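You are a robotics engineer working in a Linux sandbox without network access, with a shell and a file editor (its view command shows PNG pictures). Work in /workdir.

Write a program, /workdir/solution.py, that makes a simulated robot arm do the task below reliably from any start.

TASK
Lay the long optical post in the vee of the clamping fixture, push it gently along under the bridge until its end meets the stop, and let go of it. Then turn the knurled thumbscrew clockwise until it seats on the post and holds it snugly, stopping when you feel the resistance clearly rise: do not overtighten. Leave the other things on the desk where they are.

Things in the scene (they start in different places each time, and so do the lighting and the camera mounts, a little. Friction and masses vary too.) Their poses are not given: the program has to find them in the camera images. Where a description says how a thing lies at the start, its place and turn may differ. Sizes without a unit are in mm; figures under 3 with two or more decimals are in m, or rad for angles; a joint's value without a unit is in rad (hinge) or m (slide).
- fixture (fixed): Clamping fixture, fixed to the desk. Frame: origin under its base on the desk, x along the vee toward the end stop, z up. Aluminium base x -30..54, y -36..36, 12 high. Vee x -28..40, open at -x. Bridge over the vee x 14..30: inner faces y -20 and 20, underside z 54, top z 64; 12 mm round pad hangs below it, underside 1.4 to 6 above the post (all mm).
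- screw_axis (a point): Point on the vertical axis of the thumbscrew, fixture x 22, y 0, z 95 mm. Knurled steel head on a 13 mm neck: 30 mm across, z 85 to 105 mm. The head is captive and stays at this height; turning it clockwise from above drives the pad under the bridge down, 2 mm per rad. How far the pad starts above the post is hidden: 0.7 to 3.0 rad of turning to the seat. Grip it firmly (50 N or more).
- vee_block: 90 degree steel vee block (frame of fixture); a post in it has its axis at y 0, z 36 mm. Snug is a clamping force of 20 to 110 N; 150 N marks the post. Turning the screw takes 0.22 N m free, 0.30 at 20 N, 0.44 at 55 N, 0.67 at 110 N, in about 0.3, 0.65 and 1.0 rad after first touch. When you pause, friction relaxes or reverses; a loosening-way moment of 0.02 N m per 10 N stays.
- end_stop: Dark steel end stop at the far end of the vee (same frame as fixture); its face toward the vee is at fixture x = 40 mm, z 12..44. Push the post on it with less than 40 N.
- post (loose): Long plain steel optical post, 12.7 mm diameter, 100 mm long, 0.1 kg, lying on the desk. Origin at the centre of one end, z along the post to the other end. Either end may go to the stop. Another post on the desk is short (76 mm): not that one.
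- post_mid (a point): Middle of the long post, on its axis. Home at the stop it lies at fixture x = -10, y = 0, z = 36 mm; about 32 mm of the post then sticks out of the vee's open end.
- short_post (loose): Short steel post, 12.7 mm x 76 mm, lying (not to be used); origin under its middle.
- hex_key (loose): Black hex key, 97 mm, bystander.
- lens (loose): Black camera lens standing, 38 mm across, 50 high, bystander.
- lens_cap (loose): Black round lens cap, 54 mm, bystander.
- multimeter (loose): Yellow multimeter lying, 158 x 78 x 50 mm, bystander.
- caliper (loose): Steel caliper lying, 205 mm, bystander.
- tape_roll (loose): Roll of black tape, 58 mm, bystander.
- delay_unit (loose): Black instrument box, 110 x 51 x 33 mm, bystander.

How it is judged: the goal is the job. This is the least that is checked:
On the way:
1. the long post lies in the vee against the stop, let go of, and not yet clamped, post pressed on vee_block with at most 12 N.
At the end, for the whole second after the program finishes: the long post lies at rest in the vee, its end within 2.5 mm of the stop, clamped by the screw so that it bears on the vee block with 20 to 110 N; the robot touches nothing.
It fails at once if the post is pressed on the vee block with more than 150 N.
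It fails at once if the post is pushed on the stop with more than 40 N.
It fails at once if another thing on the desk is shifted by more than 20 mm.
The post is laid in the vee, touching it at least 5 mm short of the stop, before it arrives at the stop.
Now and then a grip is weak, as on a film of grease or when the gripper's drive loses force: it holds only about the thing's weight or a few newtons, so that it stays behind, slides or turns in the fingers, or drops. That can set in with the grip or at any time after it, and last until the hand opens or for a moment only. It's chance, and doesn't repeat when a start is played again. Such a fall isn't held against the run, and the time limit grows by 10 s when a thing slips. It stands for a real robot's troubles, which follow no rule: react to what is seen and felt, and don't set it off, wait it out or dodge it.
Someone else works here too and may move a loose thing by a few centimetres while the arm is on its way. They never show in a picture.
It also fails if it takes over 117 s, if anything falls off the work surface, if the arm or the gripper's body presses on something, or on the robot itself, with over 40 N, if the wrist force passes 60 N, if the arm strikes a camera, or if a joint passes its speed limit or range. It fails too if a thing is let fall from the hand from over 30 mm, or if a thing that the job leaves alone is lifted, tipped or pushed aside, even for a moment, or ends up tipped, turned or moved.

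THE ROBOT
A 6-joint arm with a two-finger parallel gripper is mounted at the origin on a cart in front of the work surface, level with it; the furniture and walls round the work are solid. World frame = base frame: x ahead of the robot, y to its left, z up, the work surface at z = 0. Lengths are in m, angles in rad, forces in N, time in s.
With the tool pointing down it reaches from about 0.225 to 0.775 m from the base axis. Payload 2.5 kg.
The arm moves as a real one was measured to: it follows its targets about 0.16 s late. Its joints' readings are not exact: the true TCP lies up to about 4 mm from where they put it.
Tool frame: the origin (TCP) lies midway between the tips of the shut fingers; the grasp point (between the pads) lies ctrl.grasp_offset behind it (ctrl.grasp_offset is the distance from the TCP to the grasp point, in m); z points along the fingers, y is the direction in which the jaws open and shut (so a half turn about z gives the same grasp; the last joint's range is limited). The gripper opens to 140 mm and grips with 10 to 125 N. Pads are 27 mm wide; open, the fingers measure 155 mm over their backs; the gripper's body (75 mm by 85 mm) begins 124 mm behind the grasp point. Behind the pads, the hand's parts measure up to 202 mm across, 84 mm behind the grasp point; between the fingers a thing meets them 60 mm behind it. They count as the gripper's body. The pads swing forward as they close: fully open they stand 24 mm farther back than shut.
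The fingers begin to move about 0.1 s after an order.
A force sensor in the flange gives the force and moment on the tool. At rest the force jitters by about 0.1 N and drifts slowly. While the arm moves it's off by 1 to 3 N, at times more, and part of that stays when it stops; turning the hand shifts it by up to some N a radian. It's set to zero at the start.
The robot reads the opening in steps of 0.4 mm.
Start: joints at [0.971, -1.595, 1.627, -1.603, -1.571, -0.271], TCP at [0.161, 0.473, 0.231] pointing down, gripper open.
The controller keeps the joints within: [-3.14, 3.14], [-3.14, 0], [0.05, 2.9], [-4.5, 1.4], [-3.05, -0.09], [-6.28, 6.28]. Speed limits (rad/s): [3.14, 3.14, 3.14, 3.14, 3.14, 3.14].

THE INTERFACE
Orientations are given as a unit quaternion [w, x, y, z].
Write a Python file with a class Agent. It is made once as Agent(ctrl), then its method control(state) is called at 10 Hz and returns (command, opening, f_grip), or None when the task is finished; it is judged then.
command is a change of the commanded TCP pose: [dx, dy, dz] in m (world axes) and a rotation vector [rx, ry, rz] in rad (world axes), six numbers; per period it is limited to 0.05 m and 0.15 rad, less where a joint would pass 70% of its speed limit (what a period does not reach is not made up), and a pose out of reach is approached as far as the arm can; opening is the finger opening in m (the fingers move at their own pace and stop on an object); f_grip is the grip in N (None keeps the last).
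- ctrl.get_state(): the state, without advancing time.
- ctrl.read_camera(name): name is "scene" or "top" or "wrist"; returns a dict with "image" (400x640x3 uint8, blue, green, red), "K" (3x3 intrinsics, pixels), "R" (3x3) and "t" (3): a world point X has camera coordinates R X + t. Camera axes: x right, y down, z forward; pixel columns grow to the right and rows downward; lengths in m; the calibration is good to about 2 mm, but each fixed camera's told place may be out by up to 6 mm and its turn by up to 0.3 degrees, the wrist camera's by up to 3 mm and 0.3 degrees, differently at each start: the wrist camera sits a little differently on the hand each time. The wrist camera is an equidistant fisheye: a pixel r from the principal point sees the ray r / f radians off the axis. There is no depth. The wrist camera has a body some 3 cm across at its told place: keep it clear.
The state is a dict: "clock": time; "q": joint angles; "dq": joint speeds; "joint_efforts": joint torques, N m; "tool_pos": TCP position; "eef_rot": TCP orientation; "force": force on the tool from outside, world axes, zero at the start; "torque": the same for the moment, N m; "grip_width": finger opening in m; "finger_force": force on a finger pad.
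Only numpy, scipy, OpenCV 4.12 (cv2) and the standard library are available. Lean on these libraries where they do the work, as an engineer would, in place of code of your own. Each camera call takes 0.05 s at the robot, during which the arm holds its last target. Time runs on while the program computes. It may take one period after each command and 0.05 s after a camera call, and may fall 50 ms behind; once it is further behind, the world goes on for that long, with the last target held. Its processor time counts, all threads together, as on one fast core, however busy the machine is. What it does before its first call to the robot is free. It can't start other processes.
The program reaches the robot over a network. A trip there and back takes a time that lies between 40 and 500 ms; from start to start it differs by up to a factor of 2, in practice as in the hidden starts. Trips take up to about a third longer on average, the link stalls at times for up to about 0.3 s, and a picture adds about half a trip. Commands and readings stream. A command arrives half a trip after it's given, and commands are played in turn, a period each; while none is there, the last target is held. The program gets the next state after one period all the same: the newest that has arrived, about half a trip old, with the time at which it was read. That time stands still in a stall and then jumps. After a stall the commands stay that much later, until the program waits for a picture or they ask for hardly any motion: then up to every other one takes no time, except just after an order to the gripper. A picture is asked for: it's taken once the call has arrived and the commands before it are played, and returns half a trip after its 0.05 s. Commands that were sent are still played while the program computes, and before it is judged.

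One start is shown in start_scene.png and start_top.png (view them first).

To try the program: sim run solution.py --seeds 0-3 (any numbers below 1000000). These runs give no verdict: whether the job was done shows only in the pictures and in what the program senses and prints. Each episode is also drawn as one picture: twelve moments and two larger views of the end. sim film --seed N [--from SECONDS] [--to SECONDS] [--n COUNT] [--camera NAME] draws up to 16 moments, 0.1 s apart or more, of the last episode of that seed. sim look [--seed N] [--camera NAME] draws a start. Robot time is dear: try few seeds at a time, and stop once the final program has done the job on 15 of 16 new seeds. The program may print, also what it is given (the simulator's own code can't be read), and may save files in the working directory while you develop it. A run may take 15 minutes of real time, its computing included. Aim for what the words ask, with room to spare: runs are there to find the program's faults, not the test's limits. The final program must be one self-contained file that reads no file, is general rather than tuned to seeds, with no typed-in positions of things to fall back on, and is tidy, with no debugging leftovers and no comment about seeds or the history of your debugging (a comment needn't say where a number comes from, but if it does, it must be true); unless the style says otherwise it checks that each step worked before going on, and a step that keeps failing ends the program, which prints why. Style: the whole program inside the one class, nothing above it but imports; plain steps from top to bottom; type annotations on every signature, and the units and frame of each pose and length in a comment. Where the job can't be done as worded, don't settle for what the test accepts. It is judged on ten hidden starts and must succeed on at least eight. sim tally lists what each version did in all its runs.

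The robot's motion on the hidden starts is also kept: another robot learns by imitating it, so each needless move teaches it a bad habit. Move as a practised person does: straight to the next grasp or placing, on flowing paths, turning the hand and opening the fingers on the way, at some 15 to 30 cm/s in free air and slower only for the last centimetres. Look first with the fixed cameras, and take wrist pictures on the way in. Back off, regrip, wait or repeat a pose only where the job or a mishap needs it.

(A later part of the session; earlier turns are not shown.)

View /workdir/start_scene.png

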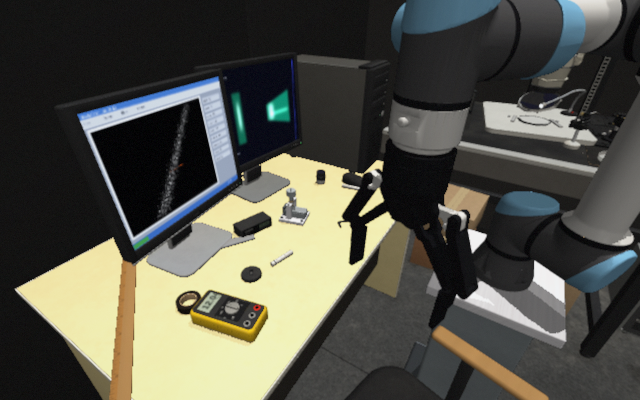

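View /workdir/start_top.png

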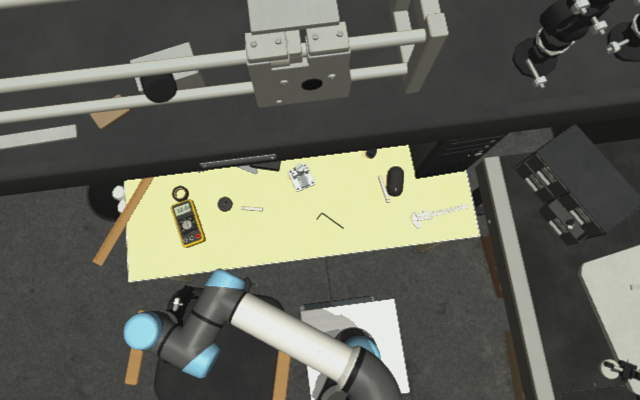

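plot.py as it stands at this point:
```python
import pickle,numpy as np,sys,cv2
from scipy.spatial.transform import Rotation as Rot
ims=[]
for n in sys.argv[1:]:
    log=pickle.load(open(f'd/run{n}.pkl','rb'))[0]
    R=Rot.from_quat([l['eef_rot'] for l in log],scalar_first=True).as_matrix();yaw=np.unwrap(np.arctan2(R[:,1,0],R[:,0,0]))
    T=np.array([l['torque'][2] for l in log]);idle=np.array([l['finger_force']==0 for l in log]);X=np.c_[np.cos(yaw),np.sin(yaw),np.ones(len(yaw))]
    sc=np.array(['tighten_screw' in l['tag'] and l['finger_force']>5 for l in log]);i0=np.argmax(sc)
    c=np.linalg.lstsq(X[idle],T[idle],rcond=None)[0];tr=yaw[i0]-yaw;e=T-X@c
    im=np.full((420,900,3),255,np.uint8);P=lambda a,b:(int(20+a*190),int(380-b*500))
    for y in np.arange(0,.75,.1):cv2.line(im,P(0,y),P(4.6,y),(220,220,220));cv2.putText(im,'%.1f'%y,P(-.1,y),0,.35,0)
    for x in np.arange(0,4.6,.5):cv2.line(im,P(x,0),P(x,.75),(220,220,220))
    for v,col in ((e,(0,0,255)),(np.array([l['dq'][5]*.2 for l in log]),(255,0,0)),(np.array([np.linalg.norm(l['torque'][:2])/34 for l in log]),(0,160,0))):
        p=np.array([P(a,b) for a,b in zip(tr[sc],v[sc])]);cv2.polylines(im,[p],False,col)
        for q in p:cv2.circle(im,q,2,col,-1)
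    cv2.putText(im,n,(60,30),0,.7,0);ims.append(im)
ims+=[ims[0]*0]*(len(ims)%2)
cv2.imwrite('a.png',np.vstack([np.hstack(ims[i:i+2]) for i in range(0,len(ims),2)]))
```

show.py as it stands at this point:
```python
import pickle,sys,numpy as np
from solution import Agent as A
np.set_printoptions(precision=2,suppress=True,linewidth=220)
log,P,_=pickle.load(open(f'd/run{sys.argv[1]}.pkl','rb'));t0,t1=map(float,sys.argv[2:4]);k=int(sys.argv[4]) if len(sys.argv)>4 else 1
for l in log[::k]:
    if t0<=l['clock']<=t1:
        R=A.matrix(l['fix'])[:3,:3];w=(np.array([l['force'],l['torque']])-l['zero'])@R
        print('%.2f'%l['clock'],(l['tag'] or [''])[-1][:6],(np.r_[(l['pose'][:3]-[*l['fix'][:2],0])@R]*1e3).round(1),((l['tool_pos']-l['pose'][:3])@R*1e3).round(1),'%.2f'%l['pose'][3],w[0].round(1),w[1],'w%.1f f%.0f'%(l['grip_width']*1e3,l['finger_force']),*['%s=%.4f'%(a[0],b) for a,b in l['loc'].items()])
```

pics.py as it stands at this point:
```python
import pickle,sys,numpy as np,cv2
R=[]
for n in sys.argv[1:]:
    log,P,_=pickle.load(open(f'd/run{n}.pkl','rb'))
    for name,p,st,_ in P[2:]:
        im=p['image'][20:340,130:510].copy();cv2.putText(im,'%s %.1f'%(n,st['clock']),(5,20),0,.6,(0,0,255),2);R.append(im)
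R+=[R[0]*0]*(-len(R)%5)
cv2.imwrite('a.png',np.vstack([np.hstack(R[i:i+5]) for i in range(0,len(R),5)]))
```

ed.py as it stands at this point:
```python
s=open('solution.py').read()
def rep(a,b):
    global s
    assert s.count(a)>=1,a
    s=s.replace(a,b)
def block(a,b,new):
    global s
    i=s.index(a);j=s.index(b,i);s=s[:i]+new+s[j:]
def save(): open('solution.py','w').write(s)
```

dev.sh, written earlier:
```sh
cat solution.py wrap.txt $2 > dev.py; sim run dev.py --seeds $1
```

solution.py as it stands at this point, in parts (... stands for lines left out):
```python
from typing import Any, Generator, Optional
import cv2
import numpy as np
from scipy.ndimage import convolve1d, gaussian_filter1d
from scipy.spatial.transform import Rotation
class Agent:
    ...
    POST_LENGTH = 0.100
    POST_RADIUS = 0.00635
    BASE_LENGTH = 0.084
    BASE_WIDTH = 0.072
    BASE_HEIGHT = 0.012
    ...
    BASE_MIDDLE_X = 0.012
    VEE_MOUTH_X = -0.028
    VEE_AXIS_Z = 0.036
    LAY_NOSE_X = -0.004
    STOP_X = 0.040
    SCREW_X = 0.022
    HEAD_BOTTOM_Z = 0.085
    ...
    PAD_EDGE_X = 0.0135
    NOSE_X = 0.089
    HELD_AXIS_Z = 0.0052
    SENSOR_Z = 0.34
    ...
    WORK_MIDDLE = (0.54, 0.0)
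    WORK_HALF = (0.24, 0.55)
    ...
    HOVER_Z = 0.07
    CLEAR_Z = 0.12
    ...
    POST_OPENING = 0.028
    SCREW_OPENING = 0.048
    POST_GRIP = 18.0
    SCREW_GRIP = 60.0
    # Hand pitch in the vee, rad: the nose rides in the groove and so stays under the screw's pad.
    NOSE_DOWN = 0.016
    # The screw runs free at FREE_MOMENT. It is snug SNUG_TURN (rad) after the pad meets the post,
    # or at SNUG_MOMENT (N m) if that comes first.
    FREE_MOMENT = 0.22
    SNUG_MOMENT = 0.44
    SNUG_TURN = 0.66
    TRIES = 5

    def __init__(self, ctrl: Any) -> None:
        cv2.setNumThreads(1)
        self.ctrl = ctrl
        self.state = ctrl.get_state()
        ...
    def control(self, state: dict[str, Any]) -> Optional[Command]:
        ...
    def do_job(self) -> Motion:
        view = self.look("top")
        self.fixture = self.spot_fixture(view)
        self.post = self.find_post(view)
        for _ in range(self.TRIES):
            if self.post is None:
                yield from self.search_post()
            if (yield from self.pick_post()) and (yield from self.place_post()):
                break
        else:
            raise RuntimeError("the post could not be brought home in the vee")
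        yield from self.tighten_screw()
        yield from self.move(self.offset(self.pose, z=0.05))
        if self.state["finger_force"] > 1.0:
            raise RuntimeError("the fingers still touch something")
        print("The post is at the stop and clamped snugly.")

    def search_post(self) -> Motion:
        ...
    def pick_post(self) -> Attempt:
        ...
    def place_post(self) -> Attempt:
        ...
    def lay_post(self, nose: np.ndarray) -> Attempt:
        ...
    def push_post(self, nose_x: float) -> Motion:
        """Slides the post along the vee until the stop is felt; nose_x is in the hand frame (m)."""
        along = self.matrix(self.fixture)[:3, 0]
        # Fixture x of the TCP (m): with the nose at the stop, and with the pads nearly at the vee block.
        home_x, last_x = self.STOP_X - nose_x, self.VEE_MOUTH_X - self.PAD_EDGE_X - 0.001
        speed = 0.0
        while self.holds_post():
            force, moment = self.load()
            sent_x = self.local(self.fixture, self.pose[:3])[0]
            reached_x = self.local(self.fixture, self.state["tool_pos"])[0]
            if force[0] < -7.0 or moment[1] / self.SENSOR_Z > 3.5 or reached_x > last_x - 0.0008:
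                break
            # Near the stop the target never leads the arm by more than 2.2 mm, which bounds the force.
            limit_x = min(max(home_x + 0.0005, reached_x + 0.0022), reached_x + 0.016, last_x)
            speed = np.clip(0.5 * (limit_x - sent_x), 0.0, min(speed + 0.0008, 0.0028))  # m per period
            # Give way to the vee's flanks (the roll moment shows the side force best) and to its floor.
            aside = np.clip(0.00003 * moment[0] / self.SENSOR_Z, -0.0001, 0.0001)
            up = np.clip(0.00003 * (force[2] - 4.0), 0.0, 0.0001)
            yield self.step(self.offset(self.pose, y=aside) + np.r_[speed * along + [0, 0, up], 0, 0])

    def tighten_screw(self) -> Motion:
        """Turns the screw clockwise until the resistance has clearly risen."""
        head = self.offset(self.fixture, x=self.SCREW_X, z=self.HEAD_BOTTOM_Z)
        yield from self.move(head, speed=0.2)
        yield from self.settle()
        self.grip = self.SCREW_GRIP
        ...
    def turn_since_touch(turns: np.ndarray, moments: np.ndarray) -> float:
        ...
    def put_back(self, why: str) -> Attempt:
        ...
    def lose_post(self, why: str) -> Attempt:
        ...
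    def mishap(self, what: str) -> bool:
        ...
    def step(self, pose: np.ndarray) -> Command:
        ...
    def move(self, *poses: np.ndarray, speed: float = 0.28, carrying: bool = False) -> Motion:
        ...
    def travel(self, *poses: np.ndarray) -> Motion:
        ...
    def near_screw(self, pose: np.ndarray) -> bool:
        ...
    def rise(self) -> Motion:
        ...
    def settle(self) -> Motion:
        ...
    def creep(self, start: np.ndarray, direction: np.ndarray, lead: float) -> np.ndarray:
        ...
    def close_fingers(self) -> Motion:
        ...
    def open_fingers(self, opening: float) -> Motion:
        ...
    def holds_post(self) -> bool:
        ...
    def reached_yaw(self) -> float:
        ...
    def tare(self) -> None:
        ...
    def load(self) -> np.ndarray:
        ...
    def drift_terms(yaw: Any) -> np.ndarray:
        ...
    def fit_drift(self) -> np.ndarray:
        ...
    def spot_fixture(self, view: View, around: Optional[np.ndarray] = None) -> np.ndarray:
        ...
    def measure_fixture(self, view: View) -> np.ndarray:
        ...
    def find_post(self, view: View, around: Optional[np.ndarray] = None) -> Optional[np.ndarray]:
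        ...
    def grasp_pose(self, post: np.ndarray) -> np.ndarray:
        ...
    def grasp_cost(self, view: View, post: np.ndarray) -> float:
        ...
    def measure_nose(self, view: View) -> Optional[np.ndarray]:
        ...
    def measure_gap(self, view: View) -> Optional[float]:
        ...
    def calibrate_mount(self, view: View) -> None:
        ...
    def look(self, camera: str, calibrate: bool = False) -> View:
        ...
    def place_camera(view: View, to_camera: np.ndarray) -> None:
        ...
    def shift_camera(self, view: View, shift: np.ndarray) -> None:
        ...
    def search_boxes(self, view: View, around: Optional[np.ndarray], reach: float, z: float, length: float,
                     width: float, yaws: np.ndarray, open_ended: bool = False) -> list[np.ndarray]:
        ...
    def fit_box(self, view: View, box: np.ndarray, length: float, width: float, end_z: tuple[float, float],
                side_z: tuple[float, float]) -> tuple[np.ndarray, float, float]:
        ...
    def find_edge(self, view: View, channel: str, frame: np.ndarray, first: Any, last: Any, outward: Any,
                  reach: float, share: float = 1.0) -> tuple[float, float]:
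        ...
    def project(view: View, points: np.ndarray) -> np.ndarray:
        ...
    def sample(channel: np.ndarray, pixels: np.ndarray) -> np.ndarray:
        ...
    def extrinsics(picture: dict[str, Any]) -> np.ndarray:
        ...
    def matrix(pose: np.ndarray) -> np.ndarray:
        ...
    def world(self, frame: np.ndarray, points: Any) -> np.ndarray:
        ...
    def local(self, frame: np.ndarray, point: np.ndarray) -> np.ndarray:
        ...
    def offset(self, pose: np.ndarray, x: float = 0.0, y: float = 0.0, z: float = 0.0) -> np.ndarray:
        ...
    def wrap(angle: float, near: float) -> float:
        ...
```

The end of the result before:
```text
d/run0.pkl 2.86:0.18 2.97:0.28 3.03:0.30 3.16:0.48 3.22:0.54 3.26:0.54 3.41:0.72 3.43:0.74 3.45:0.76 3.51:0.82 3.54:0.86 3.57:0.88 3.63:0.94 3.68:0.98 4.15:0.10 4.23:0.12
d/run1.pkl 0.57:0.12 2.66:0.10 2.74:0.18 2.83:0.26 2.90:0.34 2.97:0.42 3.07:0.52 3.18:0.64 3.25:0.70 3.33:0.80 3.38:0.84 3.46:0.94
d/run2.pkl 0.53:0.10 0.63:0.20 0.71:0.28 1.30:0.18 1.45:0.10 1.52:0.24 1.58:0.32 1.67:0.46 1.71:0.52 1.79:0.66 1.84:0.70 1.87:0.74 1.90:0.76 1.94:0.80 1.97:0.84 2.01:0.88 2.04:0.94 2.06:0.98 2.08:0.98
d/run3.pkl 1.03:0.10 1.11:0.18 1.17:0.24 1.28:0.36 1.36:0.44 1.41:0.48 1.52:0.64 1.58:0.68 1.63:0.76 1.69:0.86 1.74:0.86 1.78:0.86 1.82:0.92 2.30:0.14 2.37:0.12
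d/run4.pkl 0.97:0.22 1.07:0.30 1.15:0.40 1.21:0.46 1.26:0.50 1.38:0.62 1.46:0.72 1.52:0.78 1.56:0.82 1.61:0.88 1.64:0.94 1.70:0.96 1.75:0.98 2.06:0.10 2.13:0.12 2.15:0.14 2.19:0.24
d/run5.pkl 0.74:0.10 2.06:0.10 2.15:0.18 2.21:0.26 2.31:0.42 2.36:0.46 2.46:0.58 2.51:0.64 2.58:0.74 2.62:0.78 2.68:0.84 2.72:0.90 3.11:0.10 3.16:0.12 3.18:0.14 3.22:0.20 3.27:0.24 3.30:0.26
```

```bash
cd /workdir; python3 - <<'E'
w=open('wrap.txt').read()
w=w.replace("'turned','moment','drift','free'","'moment','drift','last_yaw'")
i=w.index("                s.P('run'");j=w.index("\n",i)
w=w[:i]+"""                L=T[-1]['loc']; G=[l for l in D if l['finger_force']>30]
                s.P('run',n,'push Fx %.1f Fz %.1f'%(F[:,0].min(),F[:,2].max()),'Tz %.2f -> %.2f'%(np.median([tz(l) for l in G[8:16]]),np.median([tz(l)-err for l in G[-6:]])),'drifterr %.3f'%err,'side %.1f'%max(np.linalg.norm(ld(l)[1,:2])/.34 for l in T),'turn %.2f past touch %.2f'%(s.fixture[3]-s.pose[3],L['seated']+L['last_yaw']-s.pose[3]))"""+w[j:]
w=w.replace("        if v['fisheye']: s.P('box'","        if 0: s.P('box'")
open('wrap.txt','w').write(w)
E
sh dev.sh 6-9 | tee out.txt; R=$(grep -o 'run [0-9]* push' out.txt | cut -d' ' -f2); python3 plot.py $R
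```

View /workdir/a.png

```text
seed 6: ran (38.43 s, 0.09 s of it while the program computed)
  peaks (forces smoothed over 0.04 s; joint_speed as a share of its limit): {'wrist_N': 21.09, 'joint_speed': 0.42}
  printed:
    8.8 s: the post slipped out of the fingers
    15.7 s: the post slipped out of the fingers
      23.8 fix [ 452.9  128.6   -2.8 -338.2] desk -2.8 shift [ 0.1  0.7 -1.2]
      23.8 held [88.6 -0. ]
      30.9 fix [ 451.9  128.3   -2.8 -336.3] desk -2.8 shift [-0.1  0.7 -0.9]
      30.9 gap 0.06
    The post is at the stop and clamped snugly.
      36.4 run 236591 push Fx -14.4 Fz 8.6 Tz 0.23 -> 0.30 drifterr 0.046 side 6.8 turn 1.37 past touch 0.78
seed 7: ran (24.15 s, 0.07 s of it while the program computed)
  peaks (forces smoothed over 0.04 s; joint_speed as a share of its limit): {'wrist_N': 14.74, 'joint_speed': 0.24}
  printed:
      8.0 fix [ 528.9  -27.3   -3.  -183.7] desk -3.0 shift [-0.  -0.9  0.2]
      8.0 held [89.2 -0.1]
      14.7 fix [ 528.5  -27.5   -3.  -182. ] desk -3.0 shift [ 0.2 -0.8  1.3]
      14.7 gap -0.21
    The post is at the stop and clamped snugly.
      22.4 run 236300 push Fx -13.1 Fz 7.5 Tz 0.22 -> 0.32 drifterr -0.005 side 7.7 turn 3.39 past touch 0.73
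seed 8: ran (25.97 s, 0.08 s of it while the program computed)
  peaks (forces smoothed over 0.04 s; joint_speed as a share of its limit): {'wrist_N': 18.4, 'joint_speed': 0.25}; upsets: ['post was moved 16 mm at 2.9 s']
  printed:
      9.9 fix [629.4  61.1  -3.  262.2] desk -3.0 shift [ 0.5 -1.   0.7]
      9.9 held [89.5 -0.1]
      17.6 fix [628.9  61.   -3.  275.5] desk -3.0 shift [ 0.4 -1.   1.2]
      17.6 gap 0.01
    The post is at the stop and clamped snugly.
      23.9 run 236351 push Fx -14.3 Fz 4.7 Tz 0.23 -> 0.33 drifterr -0.011 side 3.2 turn 1.56 past touch 0.74
seed 9: ran (24.07 s, 0.07 s of it while the program computed)
  peaks (forces smoothed over 0.04 s; joint_speed as a share of its limit): {'wrist_N': 21.55, 'joint_speed': 0.42}; upsets: ['post was moved 22 mm at 3.2 s']
  printed:
      9.3 fix [519.1 128.1  -2.7 200.5] desk -2.7 shift [-0.7  1.1  1.3]
      9.3 held [89.2  0.1]
      16.1 fix [518.9 127.1  -2.7 202.7] desk -2.7 shift [-0.5  1.1  1.9]
      16.1 gap 0.48
    The post is at the stop and clamped snugly.
      22.2 run 236320 push Fx -12.5 Fz 3.8 Tz 0.22 -> 0.31 drifterr 0.044 side 5.1 turn 1.93 past touch 0.76
seed 6 drawn, picture: /workdir/pics/film_21_6.png
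seed 7 drawn, picture: /workdir/pics/film_21_7.png
seed 8 drawn, picture: /workdir/pics/film_21_8.png
seed 9 drawn, picture: /workdir/pics/film_21_9.png
4 run
```

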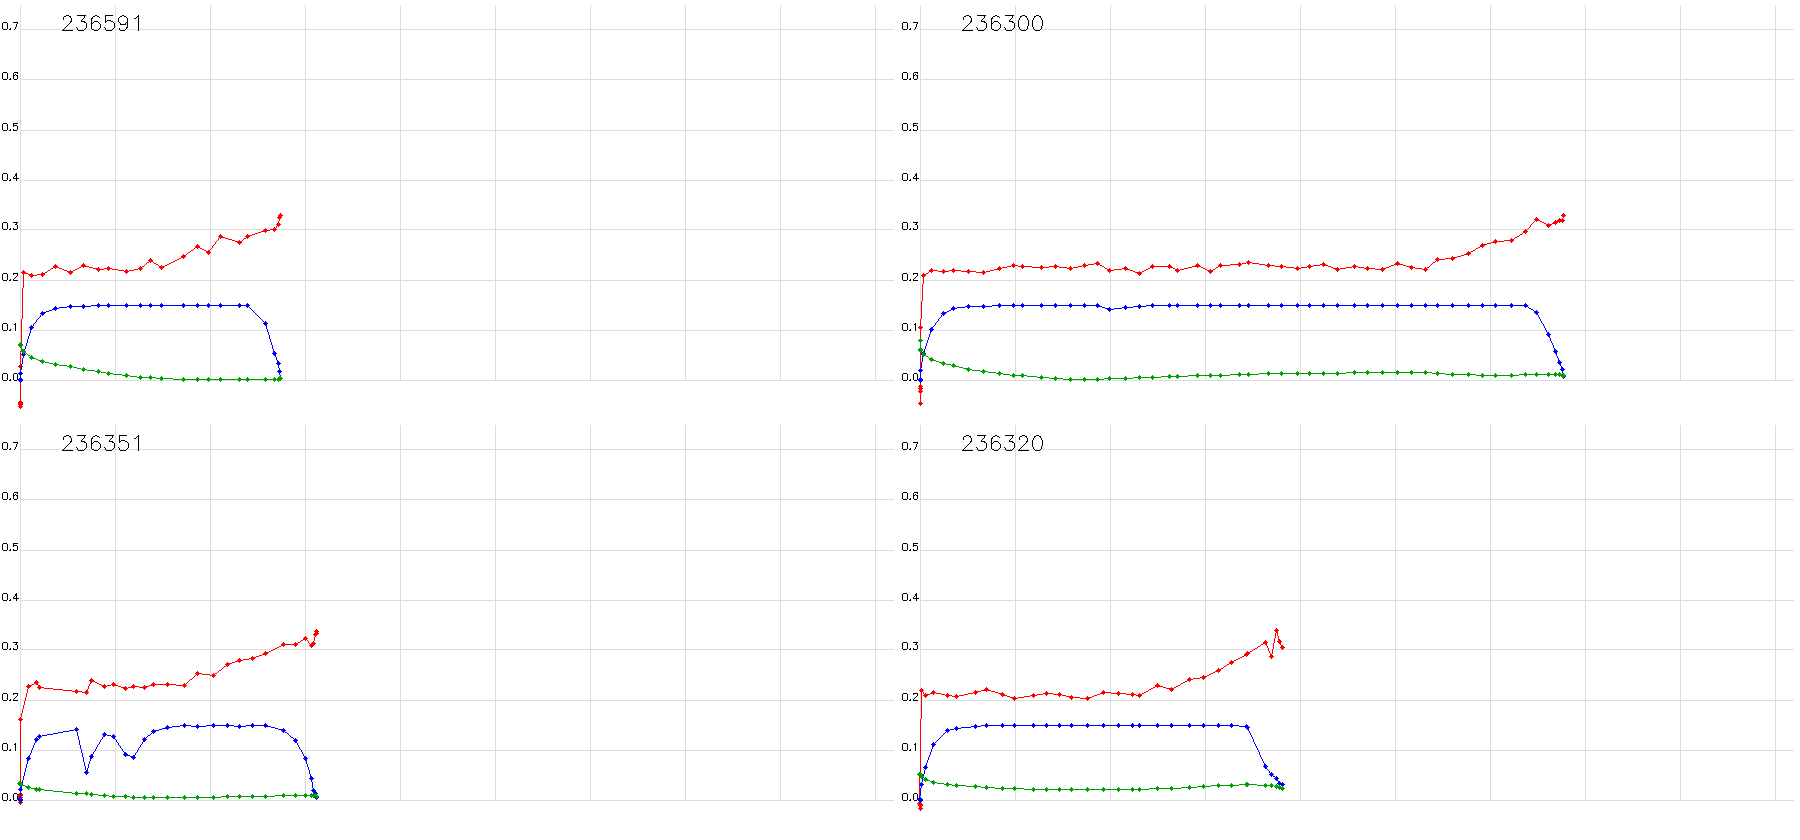

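```bash
cd /workdir; python3 show.py 236591 6.6 8.6 | cut -c1-150;echo; python3 show.py 236591 13.6 15.5| cut -c1-150; echo; python3 show.py 236591 25.3 30.5 2| cut -c1-150; python3 - <<'E'
import pickle,numpy as np
for n,t in (('5',2.5),('4',1.7),('236351',2.9),('236320',3.2)):
    log,P,_=pickle.load(open(f'd/run{n}.pkl','rb'));c=np.array([l['clock'] for l in log]);p=np.array([l['tool_pos'] for l in log])
    g=[l for l in log if 'close_fingers' in l['tag']][0]['pose']
    print(n,t,'pic',P[2][2]['clock'],'dist',np.linalg.norm([np.interp(t,c,p[:,k])-g[k] for k in range(3)]))
E
python3 pics.py 236591 236351 236320; sim film --seed 6 --from 6.5 --to 9 --n 12
```

View /workdir/a.png

```text
6.68 pick_p [23.2 84.1 -4.3] [-0.  -0.   1.4] 1.34 [-0.8 -0.1  0.3] [ 0.    0.02 -0.01] w27.9 f0
6.78 pick_p [23.2 84.1 -1.6] [ 0.   0.  -1.5] 1.34 [-1.9 -0.7  4.4] [-0.3   0.49 -0.  ] w27.9 f2
6.86 close_ [23.2 84.1 -1.6] [ 0.1  0.  -1.5] 1.34 [-3.2 -1.8  8.5] [-0.68  1.05  0.01] w27.9 f4
6.97 close_ [23.2 84.1 -1.6] [ 0.1  0.  -1.6] 1.34 [-5.  -2.9 12.5] [-1.04  1.57  0.02] w27.9 f6
7.09 close_ [23.2 84.1 -1.6] [ 0.2  0.1 -1.6] 1.34 [-6.9 -4.3 18.3] [-1.55  2.32  0.04] w27.9 f9
7.18 close_ [23.2 84.1 -1.6] [ 0.1  0.  -1.6] 1.34 [-4.8 -3.1 11.3] [-1.11  1.63  0.02] w27.9 f6
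7.28 close_ [23.2 84.1 -1.6] [-0.   0.  -0.9] 1.34 [-0.5 -0.2  0.5] [ 0.    0.02 -0.01] w27.9 f0
7.35 close_ [23.2 84.1 -1.6] [ 0.   0.  -0.4] 1.34 [-1.1 -0.   0.5] [-0.    0.01 -0.02] w14.1 f0
7.48 close_ [23.2 84.1 -1.6] [-0.   0.  -0.1] 1.34 [-0.4 -0.3 -0.6] [-0.01 -0.01 -0.02] w11.0 f20
7.58 move [22.9 84.1  1.7] [ 0.2  0.1 -3.4] 1.34 [-0.6 -0.  -0.3] [ 0.03  0.01 -0.01] w11.0 f20
7.62 move [22.1 83.9 11.6] [  1.    0.3 -13.3] 1.34 [-0.6 -0.1 -0.4] [ 0.03 -0.01 -0.02] w11.0 f19
7.74 move [20.7 83.5 28.2] [  2.4   0.6 -29.8] 1.34 [-0.5  0.  -0.2] [-0.    0.02 -0.02] w12.2 f7
7.87 move [18.8 83.  51.3] [  4.4   1.1 -53. ] 1.34 [-0.6  0.   0.1] [-0.    0.02 -0.01] w12.2 f7
7.93 move [16.  82.4 75.3] [  7.1   1.8 -76.9] 1.33 [-0.4 -0.1 -0.3] [ 0.03 -0.01 -0.02] w12.2 f7
8.07 move [12.  81.4 93.5] [ 10.8   2.6 -92.8] 1.29 [-0.4 -0.7 -1.5] [ 0.01 -0.02 -0.03] w12.2 f7
8.18 move [ 9.4 80.7 99.4] [ 12.9   3.2 -91. ] 1.26 [-0.1 -0.2  1.2] [ 0.02 -0.08 -0.01] w7.5 f2
8.28 move [  9.4  80.7 101.9] [ 11.8   2.9 -80.3] 1.26 [-1.2 -0.2 -1.7] [ 0.01  0.03 -0.02] w0.0 f0
8.37 move [  9.4  80.7 107.1] [ 10.7   2.7 -69.7] 1.26 [-1.  -1.3 -0.3] [ 0.01  0.02 -0.02] w0.0 f0
8.47 move [  9.4  80.7 112.3] [  8.7   2.3 -53. ] 1.26 [-0.8  0.  -0.3] [ 0.02  0.   -0.01] w0.0 f0
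8.57 move [  9.4  80.7 117.4] [  5.4   1.6 -36.5] 1.26 [-0.9  0.2  1.3] [ 0.01  0.02 -0.02] w0.0 f0

13.64 pick_p [22.1 83.8 -1.6] [ 0.   0.  -1.5] 1.34 [-2.2 -2.   6.7] [-0.54  0.81 -0.  ] w27.9 f3
13.73 close_ [22.1 83.8 -1.6] [ 0.1  0.  -1.5] 1.34 [-3.7 -3.3 10.8] [-0.94  1.39  0.01] w27.9 f5
13.82 close_ [22.1 83.8 -1.6] [ 0.1  0.  -1.6] 1.34 [-5.2 -4.2 15.3] [-1.31  1.94  0.02] w27.9 f8
13.93 close_ [22.1 83.8 -1.6] [ 0.2  0.1 -1.6] 1.34 [-6.5 -5.2 18.7] [-1.62  2.4   0.03] w27.9 f9
14.03 close_ [22.1 83.8 -1.6] [ 0.1  0.1 -1.6] 1.34 [-5.4 -4.4 14.3] [-1.37  2.01  0.02] w27.9 f7
14.13 close_ [22.1 83.8 -1.6] [ 0.   0.  -0.9] 1.34 [-0.6 -0.5  0.4] [-0.    0.01 -0.02] w27.9 f0
14.22 close_ [22.1 83.8 -1.6] [ 0.   0.  -0.3] 1.34 [-0.5 -0.4  0.2] [-0.    0.03 -0.01] w11.0 f20
14.33 move [21.8 83.7  1.7] [ 0.3  0.1 -3.4] 1.34 [-0.5 -0.1 -1. ] [ 0.01 -0.01 -0.02] w11.0 f20
14.43 move [21.  83.5 11.6] [  1.    0.2 -13.3] 1.34 [-0.4  0.1 -0.8] [ 0.03  0.02 -0.01] w11.0 f20
14.53 move [19.6 83.1 28.1] [  2.4   0.6 -29.8] 1.34 [-0.6 -0.  -0.5] [ 0.02  0.02 -0.01] w11.0 f20
14.59 move [17.7 82.7 51.2] [  4.3   1.1 -52.9] 1.34 [-0.4  0.2 -0.6] [ 0.03  0.02 -0.02] w11.0 f20
14.59 move [15.  82.  75.2] [  7.    1.7 -76.9] 1.33 [-0.4  0.2 -0.6] [ 0.03  0.02 -0.02] w11.0 f20
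14.82 move [11.1 81.  93.4] [ 10.6   2.6 -92.7] 1.29 [-1.  -0.4 -1.7] [ 0.02 -0.   -0.02] w11.0 f20
14.89 move [  5.7  79.7 105.2] [  15.6    3.9 -100.8] 1.22 [-1.3  0.4 -0.5] [ 0.03  0.02 -0.  ] w11.0 f20
15.03 move [ -0.9  78.  110.6] [ 21.9   5.5 -99.8] 1.11 [-0.3 -0.5 -1.8] [ 0.03  0.01 -0.02] w11.0 f18
15.12 move [ -4.7  77.1 111.3] [ 24.8   6.1 -92.3] 1.05 [-0.2  1.1 -1.5] [0.01 0.01 0.  ] w5.1 f0
15.22 move [ -4.7  77.1 112.4] [ 23.8   5.9 -78.1] 1.05 [ 0.2  0.7 -1.2] [ 0.01  0.   -0.  ] w0.0 f0
15.32 move [ -4.7  77.1 114.6] [ 22.    5.6 -58.9] 1.05 [-0.2 -0.  -0.3] [ 0.01  0.   -0.01] w0.0 f0
15.42 move [ -4.7  77.1 116.7] [ 19.2   5.  -40.2] 1.05 [-0.3  0.9  0.6] [ 0.02 -0.01 -0.  ] w0.0 f0
15.48 move [ -4.7  77.1 118.9] [ 16.5   4.3 -30.8] 1.05 [-1.6 -1.  -0.6] [ 0.01  0.01 -0.02] w0.0 f0

25.34 lay_po [-92.6   0.   30.4] [ 0.8  6.  30.2] -0.34 [ 0.2 -0.2  0.6] [-0.07 -0.04 -0.02] w11.0 f20 l=0.0280
25.54 lay_po [-92.6   0.   29.8] [-0.1  0.6  9.1] -0.34 [ 0.6  0.5 -0.5] [ 0.01 -0.04 -0.03] w11.0 f20 l=0.0280
25.73 lay_po [-92.6   0.   29.8] [-0.2 -0.   2.1] -0.34 [-0.6  0.5  0. ] [ 0.01 -0.03 -0.03] w11.0 f20 l=0.0280
25.93 lay_po [-92.6   0.   29.4] [-0.1 -0.1  0.8] -0.34 [-0.3  0.5  0.2] [ 0.   -0.04 -0.02] w11.0 f20 l=0.0280
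26.12 lay_po [-92.6   0.   28.8] [-0.1 -0.   0.9] -0.34 [-0.4  0.3  0.5] [-0.   -0.04 -0.02] w11.0 f20 l=0.0280
26.35 lay_po [-92.6   0.   28.4] [-0.1 -0.   1.2] -0.34 [-0.4  0.1  0.6] [-0.03 -0.04 -0.03] w11.0 f20 l=0.0280
26.53 lay_po [-92.6   0.   28.1] [-0.1 -0.1  1.2] -0.34 [-0.5  0.   1.1] [-0.13 -0.05 -0.05] w11.0 f20 l=0.0280
26.74 push_p [-91.8  -0.   28.5] [-0.8 -0.1  0.2] -0.34 [-0.3 -0.4  1.7] [-0.26 -0.08 -0.08] w11.0 f20 h=-0.0490
26.93 push_p [-87.8  -0.1  28.5] [-4.8 -0.  -0.1] -0.34 [-0.8 -0.6  2.3] [-0.35 -0.06 -0.1 ] w11.0 f20 h=-0.0490
27.15 push_p [-82.2  -0.1  28.5] [-10.4   0.   -0.2] -0.34 [-0.8 -0.6  2. ] [-0.38  0.03 -0.09] w11.0 f20 h=-0.0490
27.36 push_p [-77.   -0.2  28.5] [-13.6   0.   -0.1] -0.34 [-1.1 -0.8  2.1] [-0.32  0.04 -0.09] w11.0 f20 h=-0.0490
27.55 push_p [-72.7  -0.2  28.5] [-13.6   0.1  -0.1] -0.34 [-1.4 -0.   1.4] [-0.28  0.02 -0.1 ] w11.0 f20 h=-0.0490
27.70 push_p [-68.3  -0.3  28.5] [-14.    0.1  -0. ] -0.34 [-1.6 -0.2  0.9] [-0.27  0.01 -0.1 ] w11.0 f20 h=-0.0490
27.93 push_p [-63.   -0.3  28.5] [-13.5   0.1  -0. ] -0.34 [-1.  -0.7  1.2] [-0.22  0.02 -0.08] w11.0 f20 h=-0.0490
28.14 push_p [-58.3  -0.4  28.5] [-13.5   0.1  -0. ] -0.34 [-1.5 -0.3  2.2] [-0.2   0.01 -0.06] w11.0 f20 h=-0.0490
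28.32 push_p [-53.7  -0.4  28.5] [-13.8   0.   -0. ] -0.34 [-0.6  0.3  1.5] [-0.15  0.01 -0.08] w11.0 f20 h=-0.0490
28.55 push_p [-49.8  -0.4  28.5] [-12.2   0.   -0. ] -0.34 [-1.3  0.   0.9] [-0.15 -0.   -0.06] w11.0 f20 h=-0.0490
28.73 push_p [-48.8  -0.4  28.5] [-9.  0. -0.] -0.34 [-1.4 -0.1  0.4] [-0.14 -0.02 -0.05] w11.0 f20 h=-0.0490
28.94 push_p [-48.6  -0.5  28.5] [-4.1  0.  -0. ] -0.34 [-1.9  0.2  0.6] [-0.14 -0.01 -0.08] w11.0 f20 h=-0.0490
29.14 push_p [-48.1  -0.5  28.5] [-1.7 -0.  -0. ] -0.34 [-1.1 -0.6  0.8] [-0.14 -0.02 -0.05] w11.0 f20 h=-0.0490
29.35 push_p [-47.1  -0.5  28.5] [-1.8  0.  -0. ] -0.34 [-1.4 -0.1  0.8] [-0.13  0.   -0.06] w11.0 f20 h=-0.0490
29.55 push_p [-46.7  -0.5  28.5] [-2.1  0.  -0.1] -0.34 [-3.2 -0.3  1.4] [-0.16  0.58 -0.05] w11.0 f20 h=-0.0490
29.74 open_f [-46.7  -0.5  28.5] [-1.9 -0.1 -0.3] -0.34 [-7.8 -1.6  3.6] [-0.52  2.25 -0.03] w11.0 f21
29.93 open_f [-46.7  -0.5  28.5] [-1.7 -0.2 -0.5] -0.34 [-12.8  -2.2   6.8] [-0.83  3.82 -0.02] w11.0 f21
30.13 open_f [-46.7  -0.5  28.5] [-0.2  0.  -0. ] -0.34 [-0.9  0.5  1.5] [ 0.01 -0.09 -0.04] w29.1 f0
30.33 move [-45.3  -0.5  38. ] [-1.5 -0.1 -9.5] -0.34 [-0.9  0.5  1.7] [ 0.   -0.06 -0.04] w47.9 f0
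5 2.5 pic 2.825 dist 0.18839044872146782
4 1.7 pic 2.85 dist 0.34177859894467355
236351 2.9 pic 3.0667 dist 0.19185692000771096
236320 3.2 pic 3.7 dist 0.2029525418230586
picture: /workdir/pics/part_0_6.png
```

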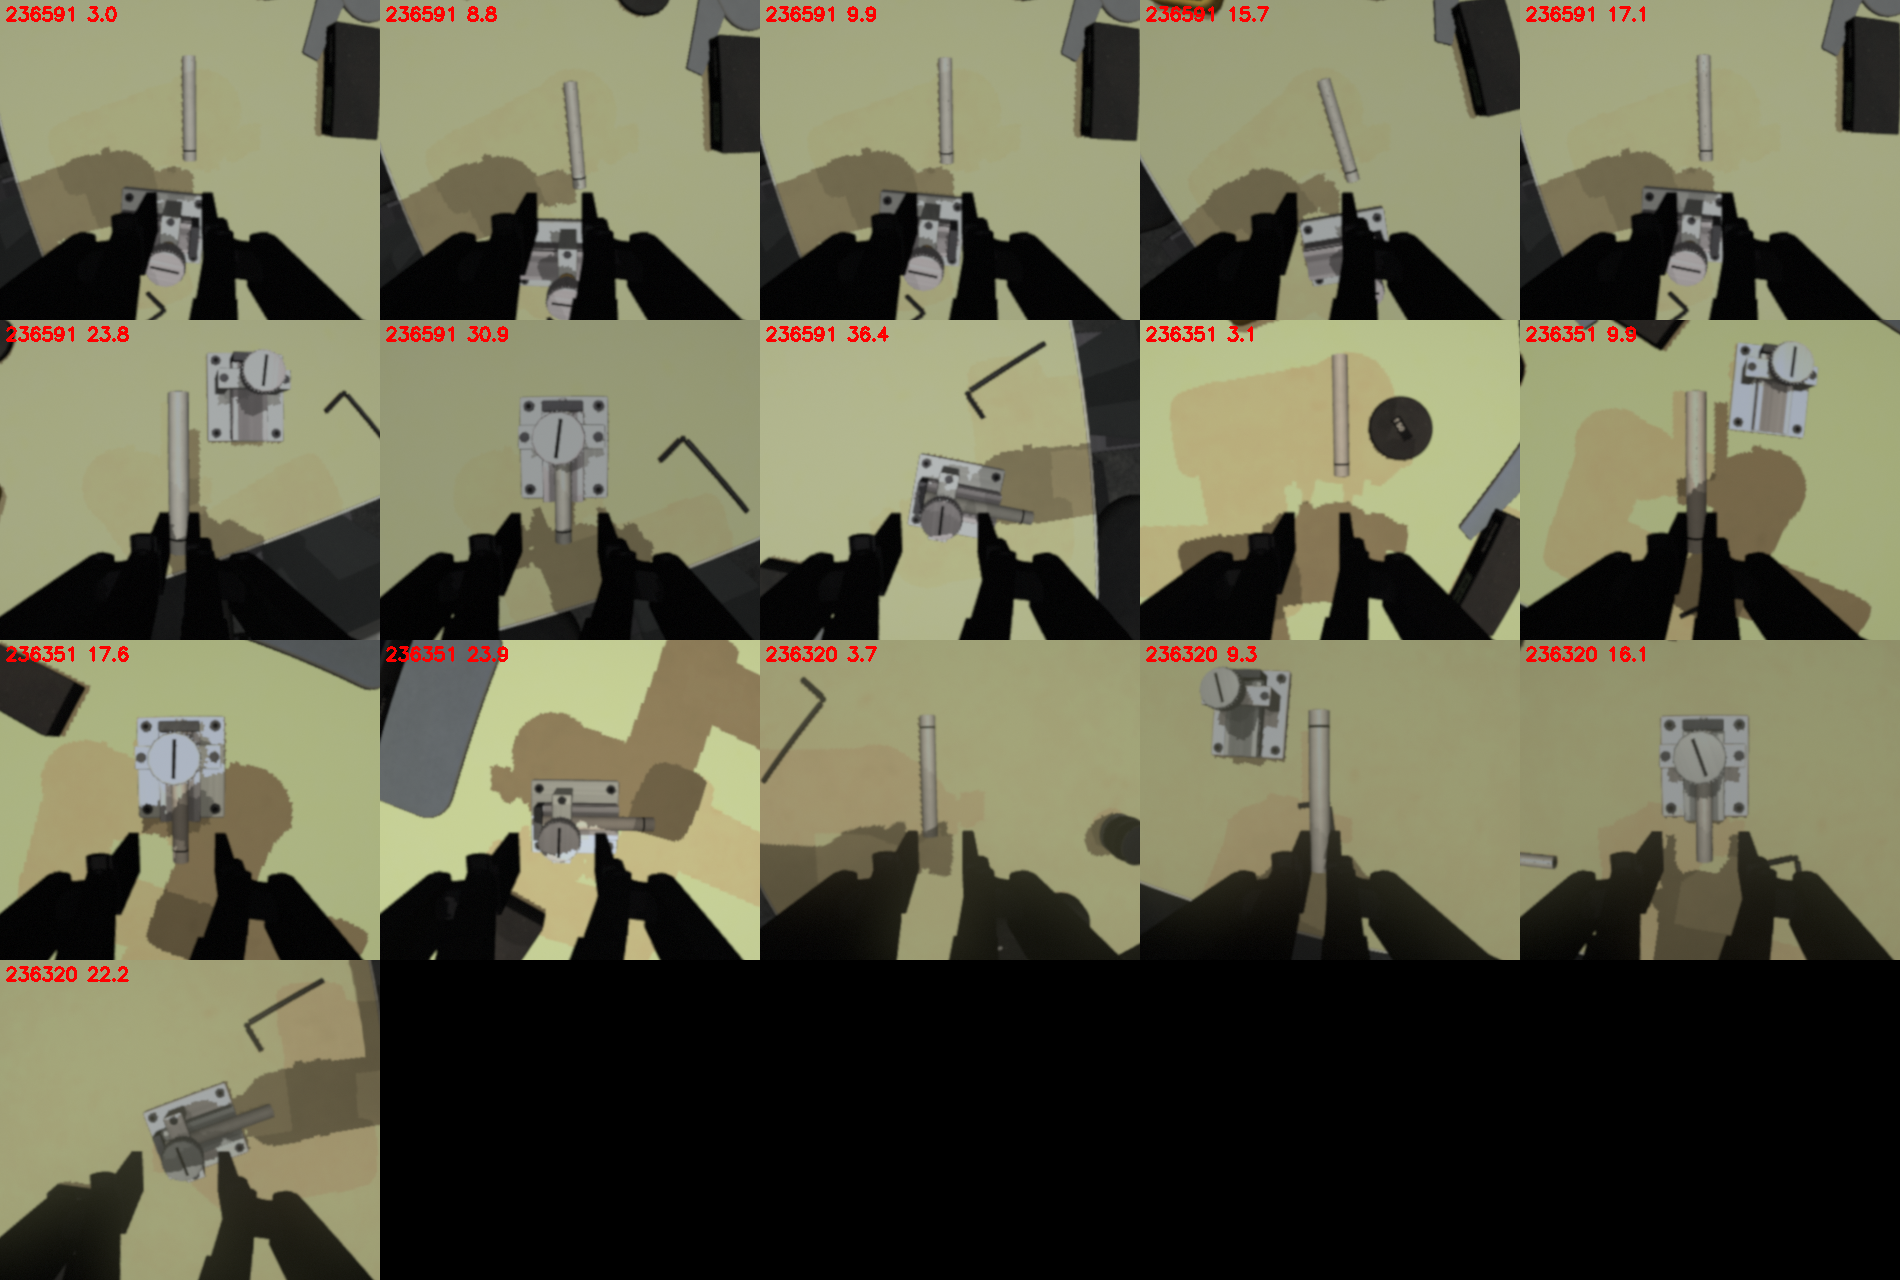

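```bash
cd /workdir; python3 - <<'E'
from ed import *
rep("SNUG_TURN = 0.66","SNUG_TURN = 0.72")
rep("0.00003 * moment[0]","0.00005 * moment[0]")
save()
E
cat > fault.txt <<'E'
Dev=Agent
class Agent(Dev):
    n=0; left=None
    def control(s,st):
        r=super().control(st)
        if r is None: return r
        tag=s.log[-1]['tag']
        phase,delay,dur,width=FAULT
        if s.left is None and phase in tag and (phase!='tighten_screw' or st['finger_force']>30):
            s.n+=1
            if s.n>delay: s.left=dur; s.P('FAULT',FAULT)
        if s.left:
            s.left-=1
            if r[1]>0: s.left=0
            else: r=(r[0],width,r[2])
        return r
E
cat > f.sh <<'E'
(echo "FAULT=$2"; cat fault.txt) > f.txt; sh dev.sh $1-$1 f.txt | grep -v "fix \[\|^1 run\|printed"
E
sh f.sh 10 "('place_post',12,99,.0127)"; sh f.sh 11 "('place_post',10,2,.0126)"; sh f.sh 12 "('lay_post',5,99,.0127)"; sh f.sh 13 "('push_post',1,99,.0130)"
```

```text
seed 10: ran (39.67 s, 0.07 s of it while the program computed)
  peaks (forces smoothed over 0.04 s; joint_speed as a share of its limit): {'wrist_N': 25.53, 'joint_speed': 0.29}
      8.8 FAULT ('place_post', 12, 99, 0.0127)
      9.8 held None
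    14.7 s: the post slid or turned in the fingers
    16.7 s: the post is no longer where it was seen
      24.2 held [88.8 -0.1]
      31.6 gap -0.12
    The post is at the stop and clamped snugly.
      37.8 run 237718 push Fx -14.0 Fz 5.3 Tz 0.22 -> 0.35 drifterr 0.027 side 6.2 turn 1.87 past touch 0.80
seed 10 drawn, picture: /workdir/pics/film_22_10.png
seed 11: ran (33.17 s, 0.07 s of it while the program computed)
  peaks (forces smoothed over 0.04 s; joint_speed as a share of its limit): {'wrist_N': 22.34, 'joint_speed': 0.41}
      8.2 FAULT ('place_post', 10, 2, 0.0126)
    9.4 s: the post slipped out of the fingers
      16.5 held [89.8  0.1]
      23.2 gap 0.06
    The post is at the stop and clamped snugly.
      31.3 run 238170 push Fx -12.6 Fz 2.5 Tz 0.21 -> 0.32 drifterr -0.010 side 2.6 turn 3.38 past touch 0.77
seed 11 drawn, picture: /workdir/pics/film_23_11.png
seed 12: ran (51.23 s, 0.07 s of it while the program computed)
  peaks (forces smoothed over 0.04 s; joint_speed as a share of its limit): {'wrist_N': 24.84, 'joint_speed': 0.28}
      8.0 held [88.2 -0.2]
      8.8 FAULT ('lay_post', 5, 99, 0.0127)
      15.9 gap None
    16.9 s: the post did not stay in the vee
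    23.1 s: the post slipped out of the fingers
    29.1 s: the post slipped out of the fingers
      35.5 held [88.6 -0.1]
      42.4 gap -0.65
    The post is at the stop and clamped snugly.
      49.4 run 238975 push Fx -13.7 Fz 4.6 Tz 0.20 -> 0.55 drifterr -0.112 side 6.4 turn 2.87 past touch 1.29
seed 12 drawn, picture: /workdir/pics/film_24_12.png
seed 13: ran (35.9 s, 0.07 s of it while the program computed)
  peaks (forces smoothed over 0.04 s; joint_speed as a share of its limit): {'wrist_N': 30.45, 'joint_speed': 0.17}; upsets: ['post was moved 32 mm at 2.0 s']
      8.6 held [88.1 -0.1]
      12.1 FAULT ('push_post', 1, 99, 0.013)
      17.3 gap 5.22
    17.3 s: the post is 5.2 mm short of the stop
      21.1 gap 7.33
    21.1 s: the post is 7.3 mm short of the stop
      24.9 gap 7.32
    24.9 s: the post is 7.3 mm short of the stop
      28.7 gap 7.22
    28.7 s: the post is 7.2 mm short of the stop
      32.3 gap 7.39
    32.3 s: the post is 7.4 mm short of the stop
    Stopped: the post will not go up to the stop
seed 13 drawn, picture: /workdir/pics/film_25_13.png
```

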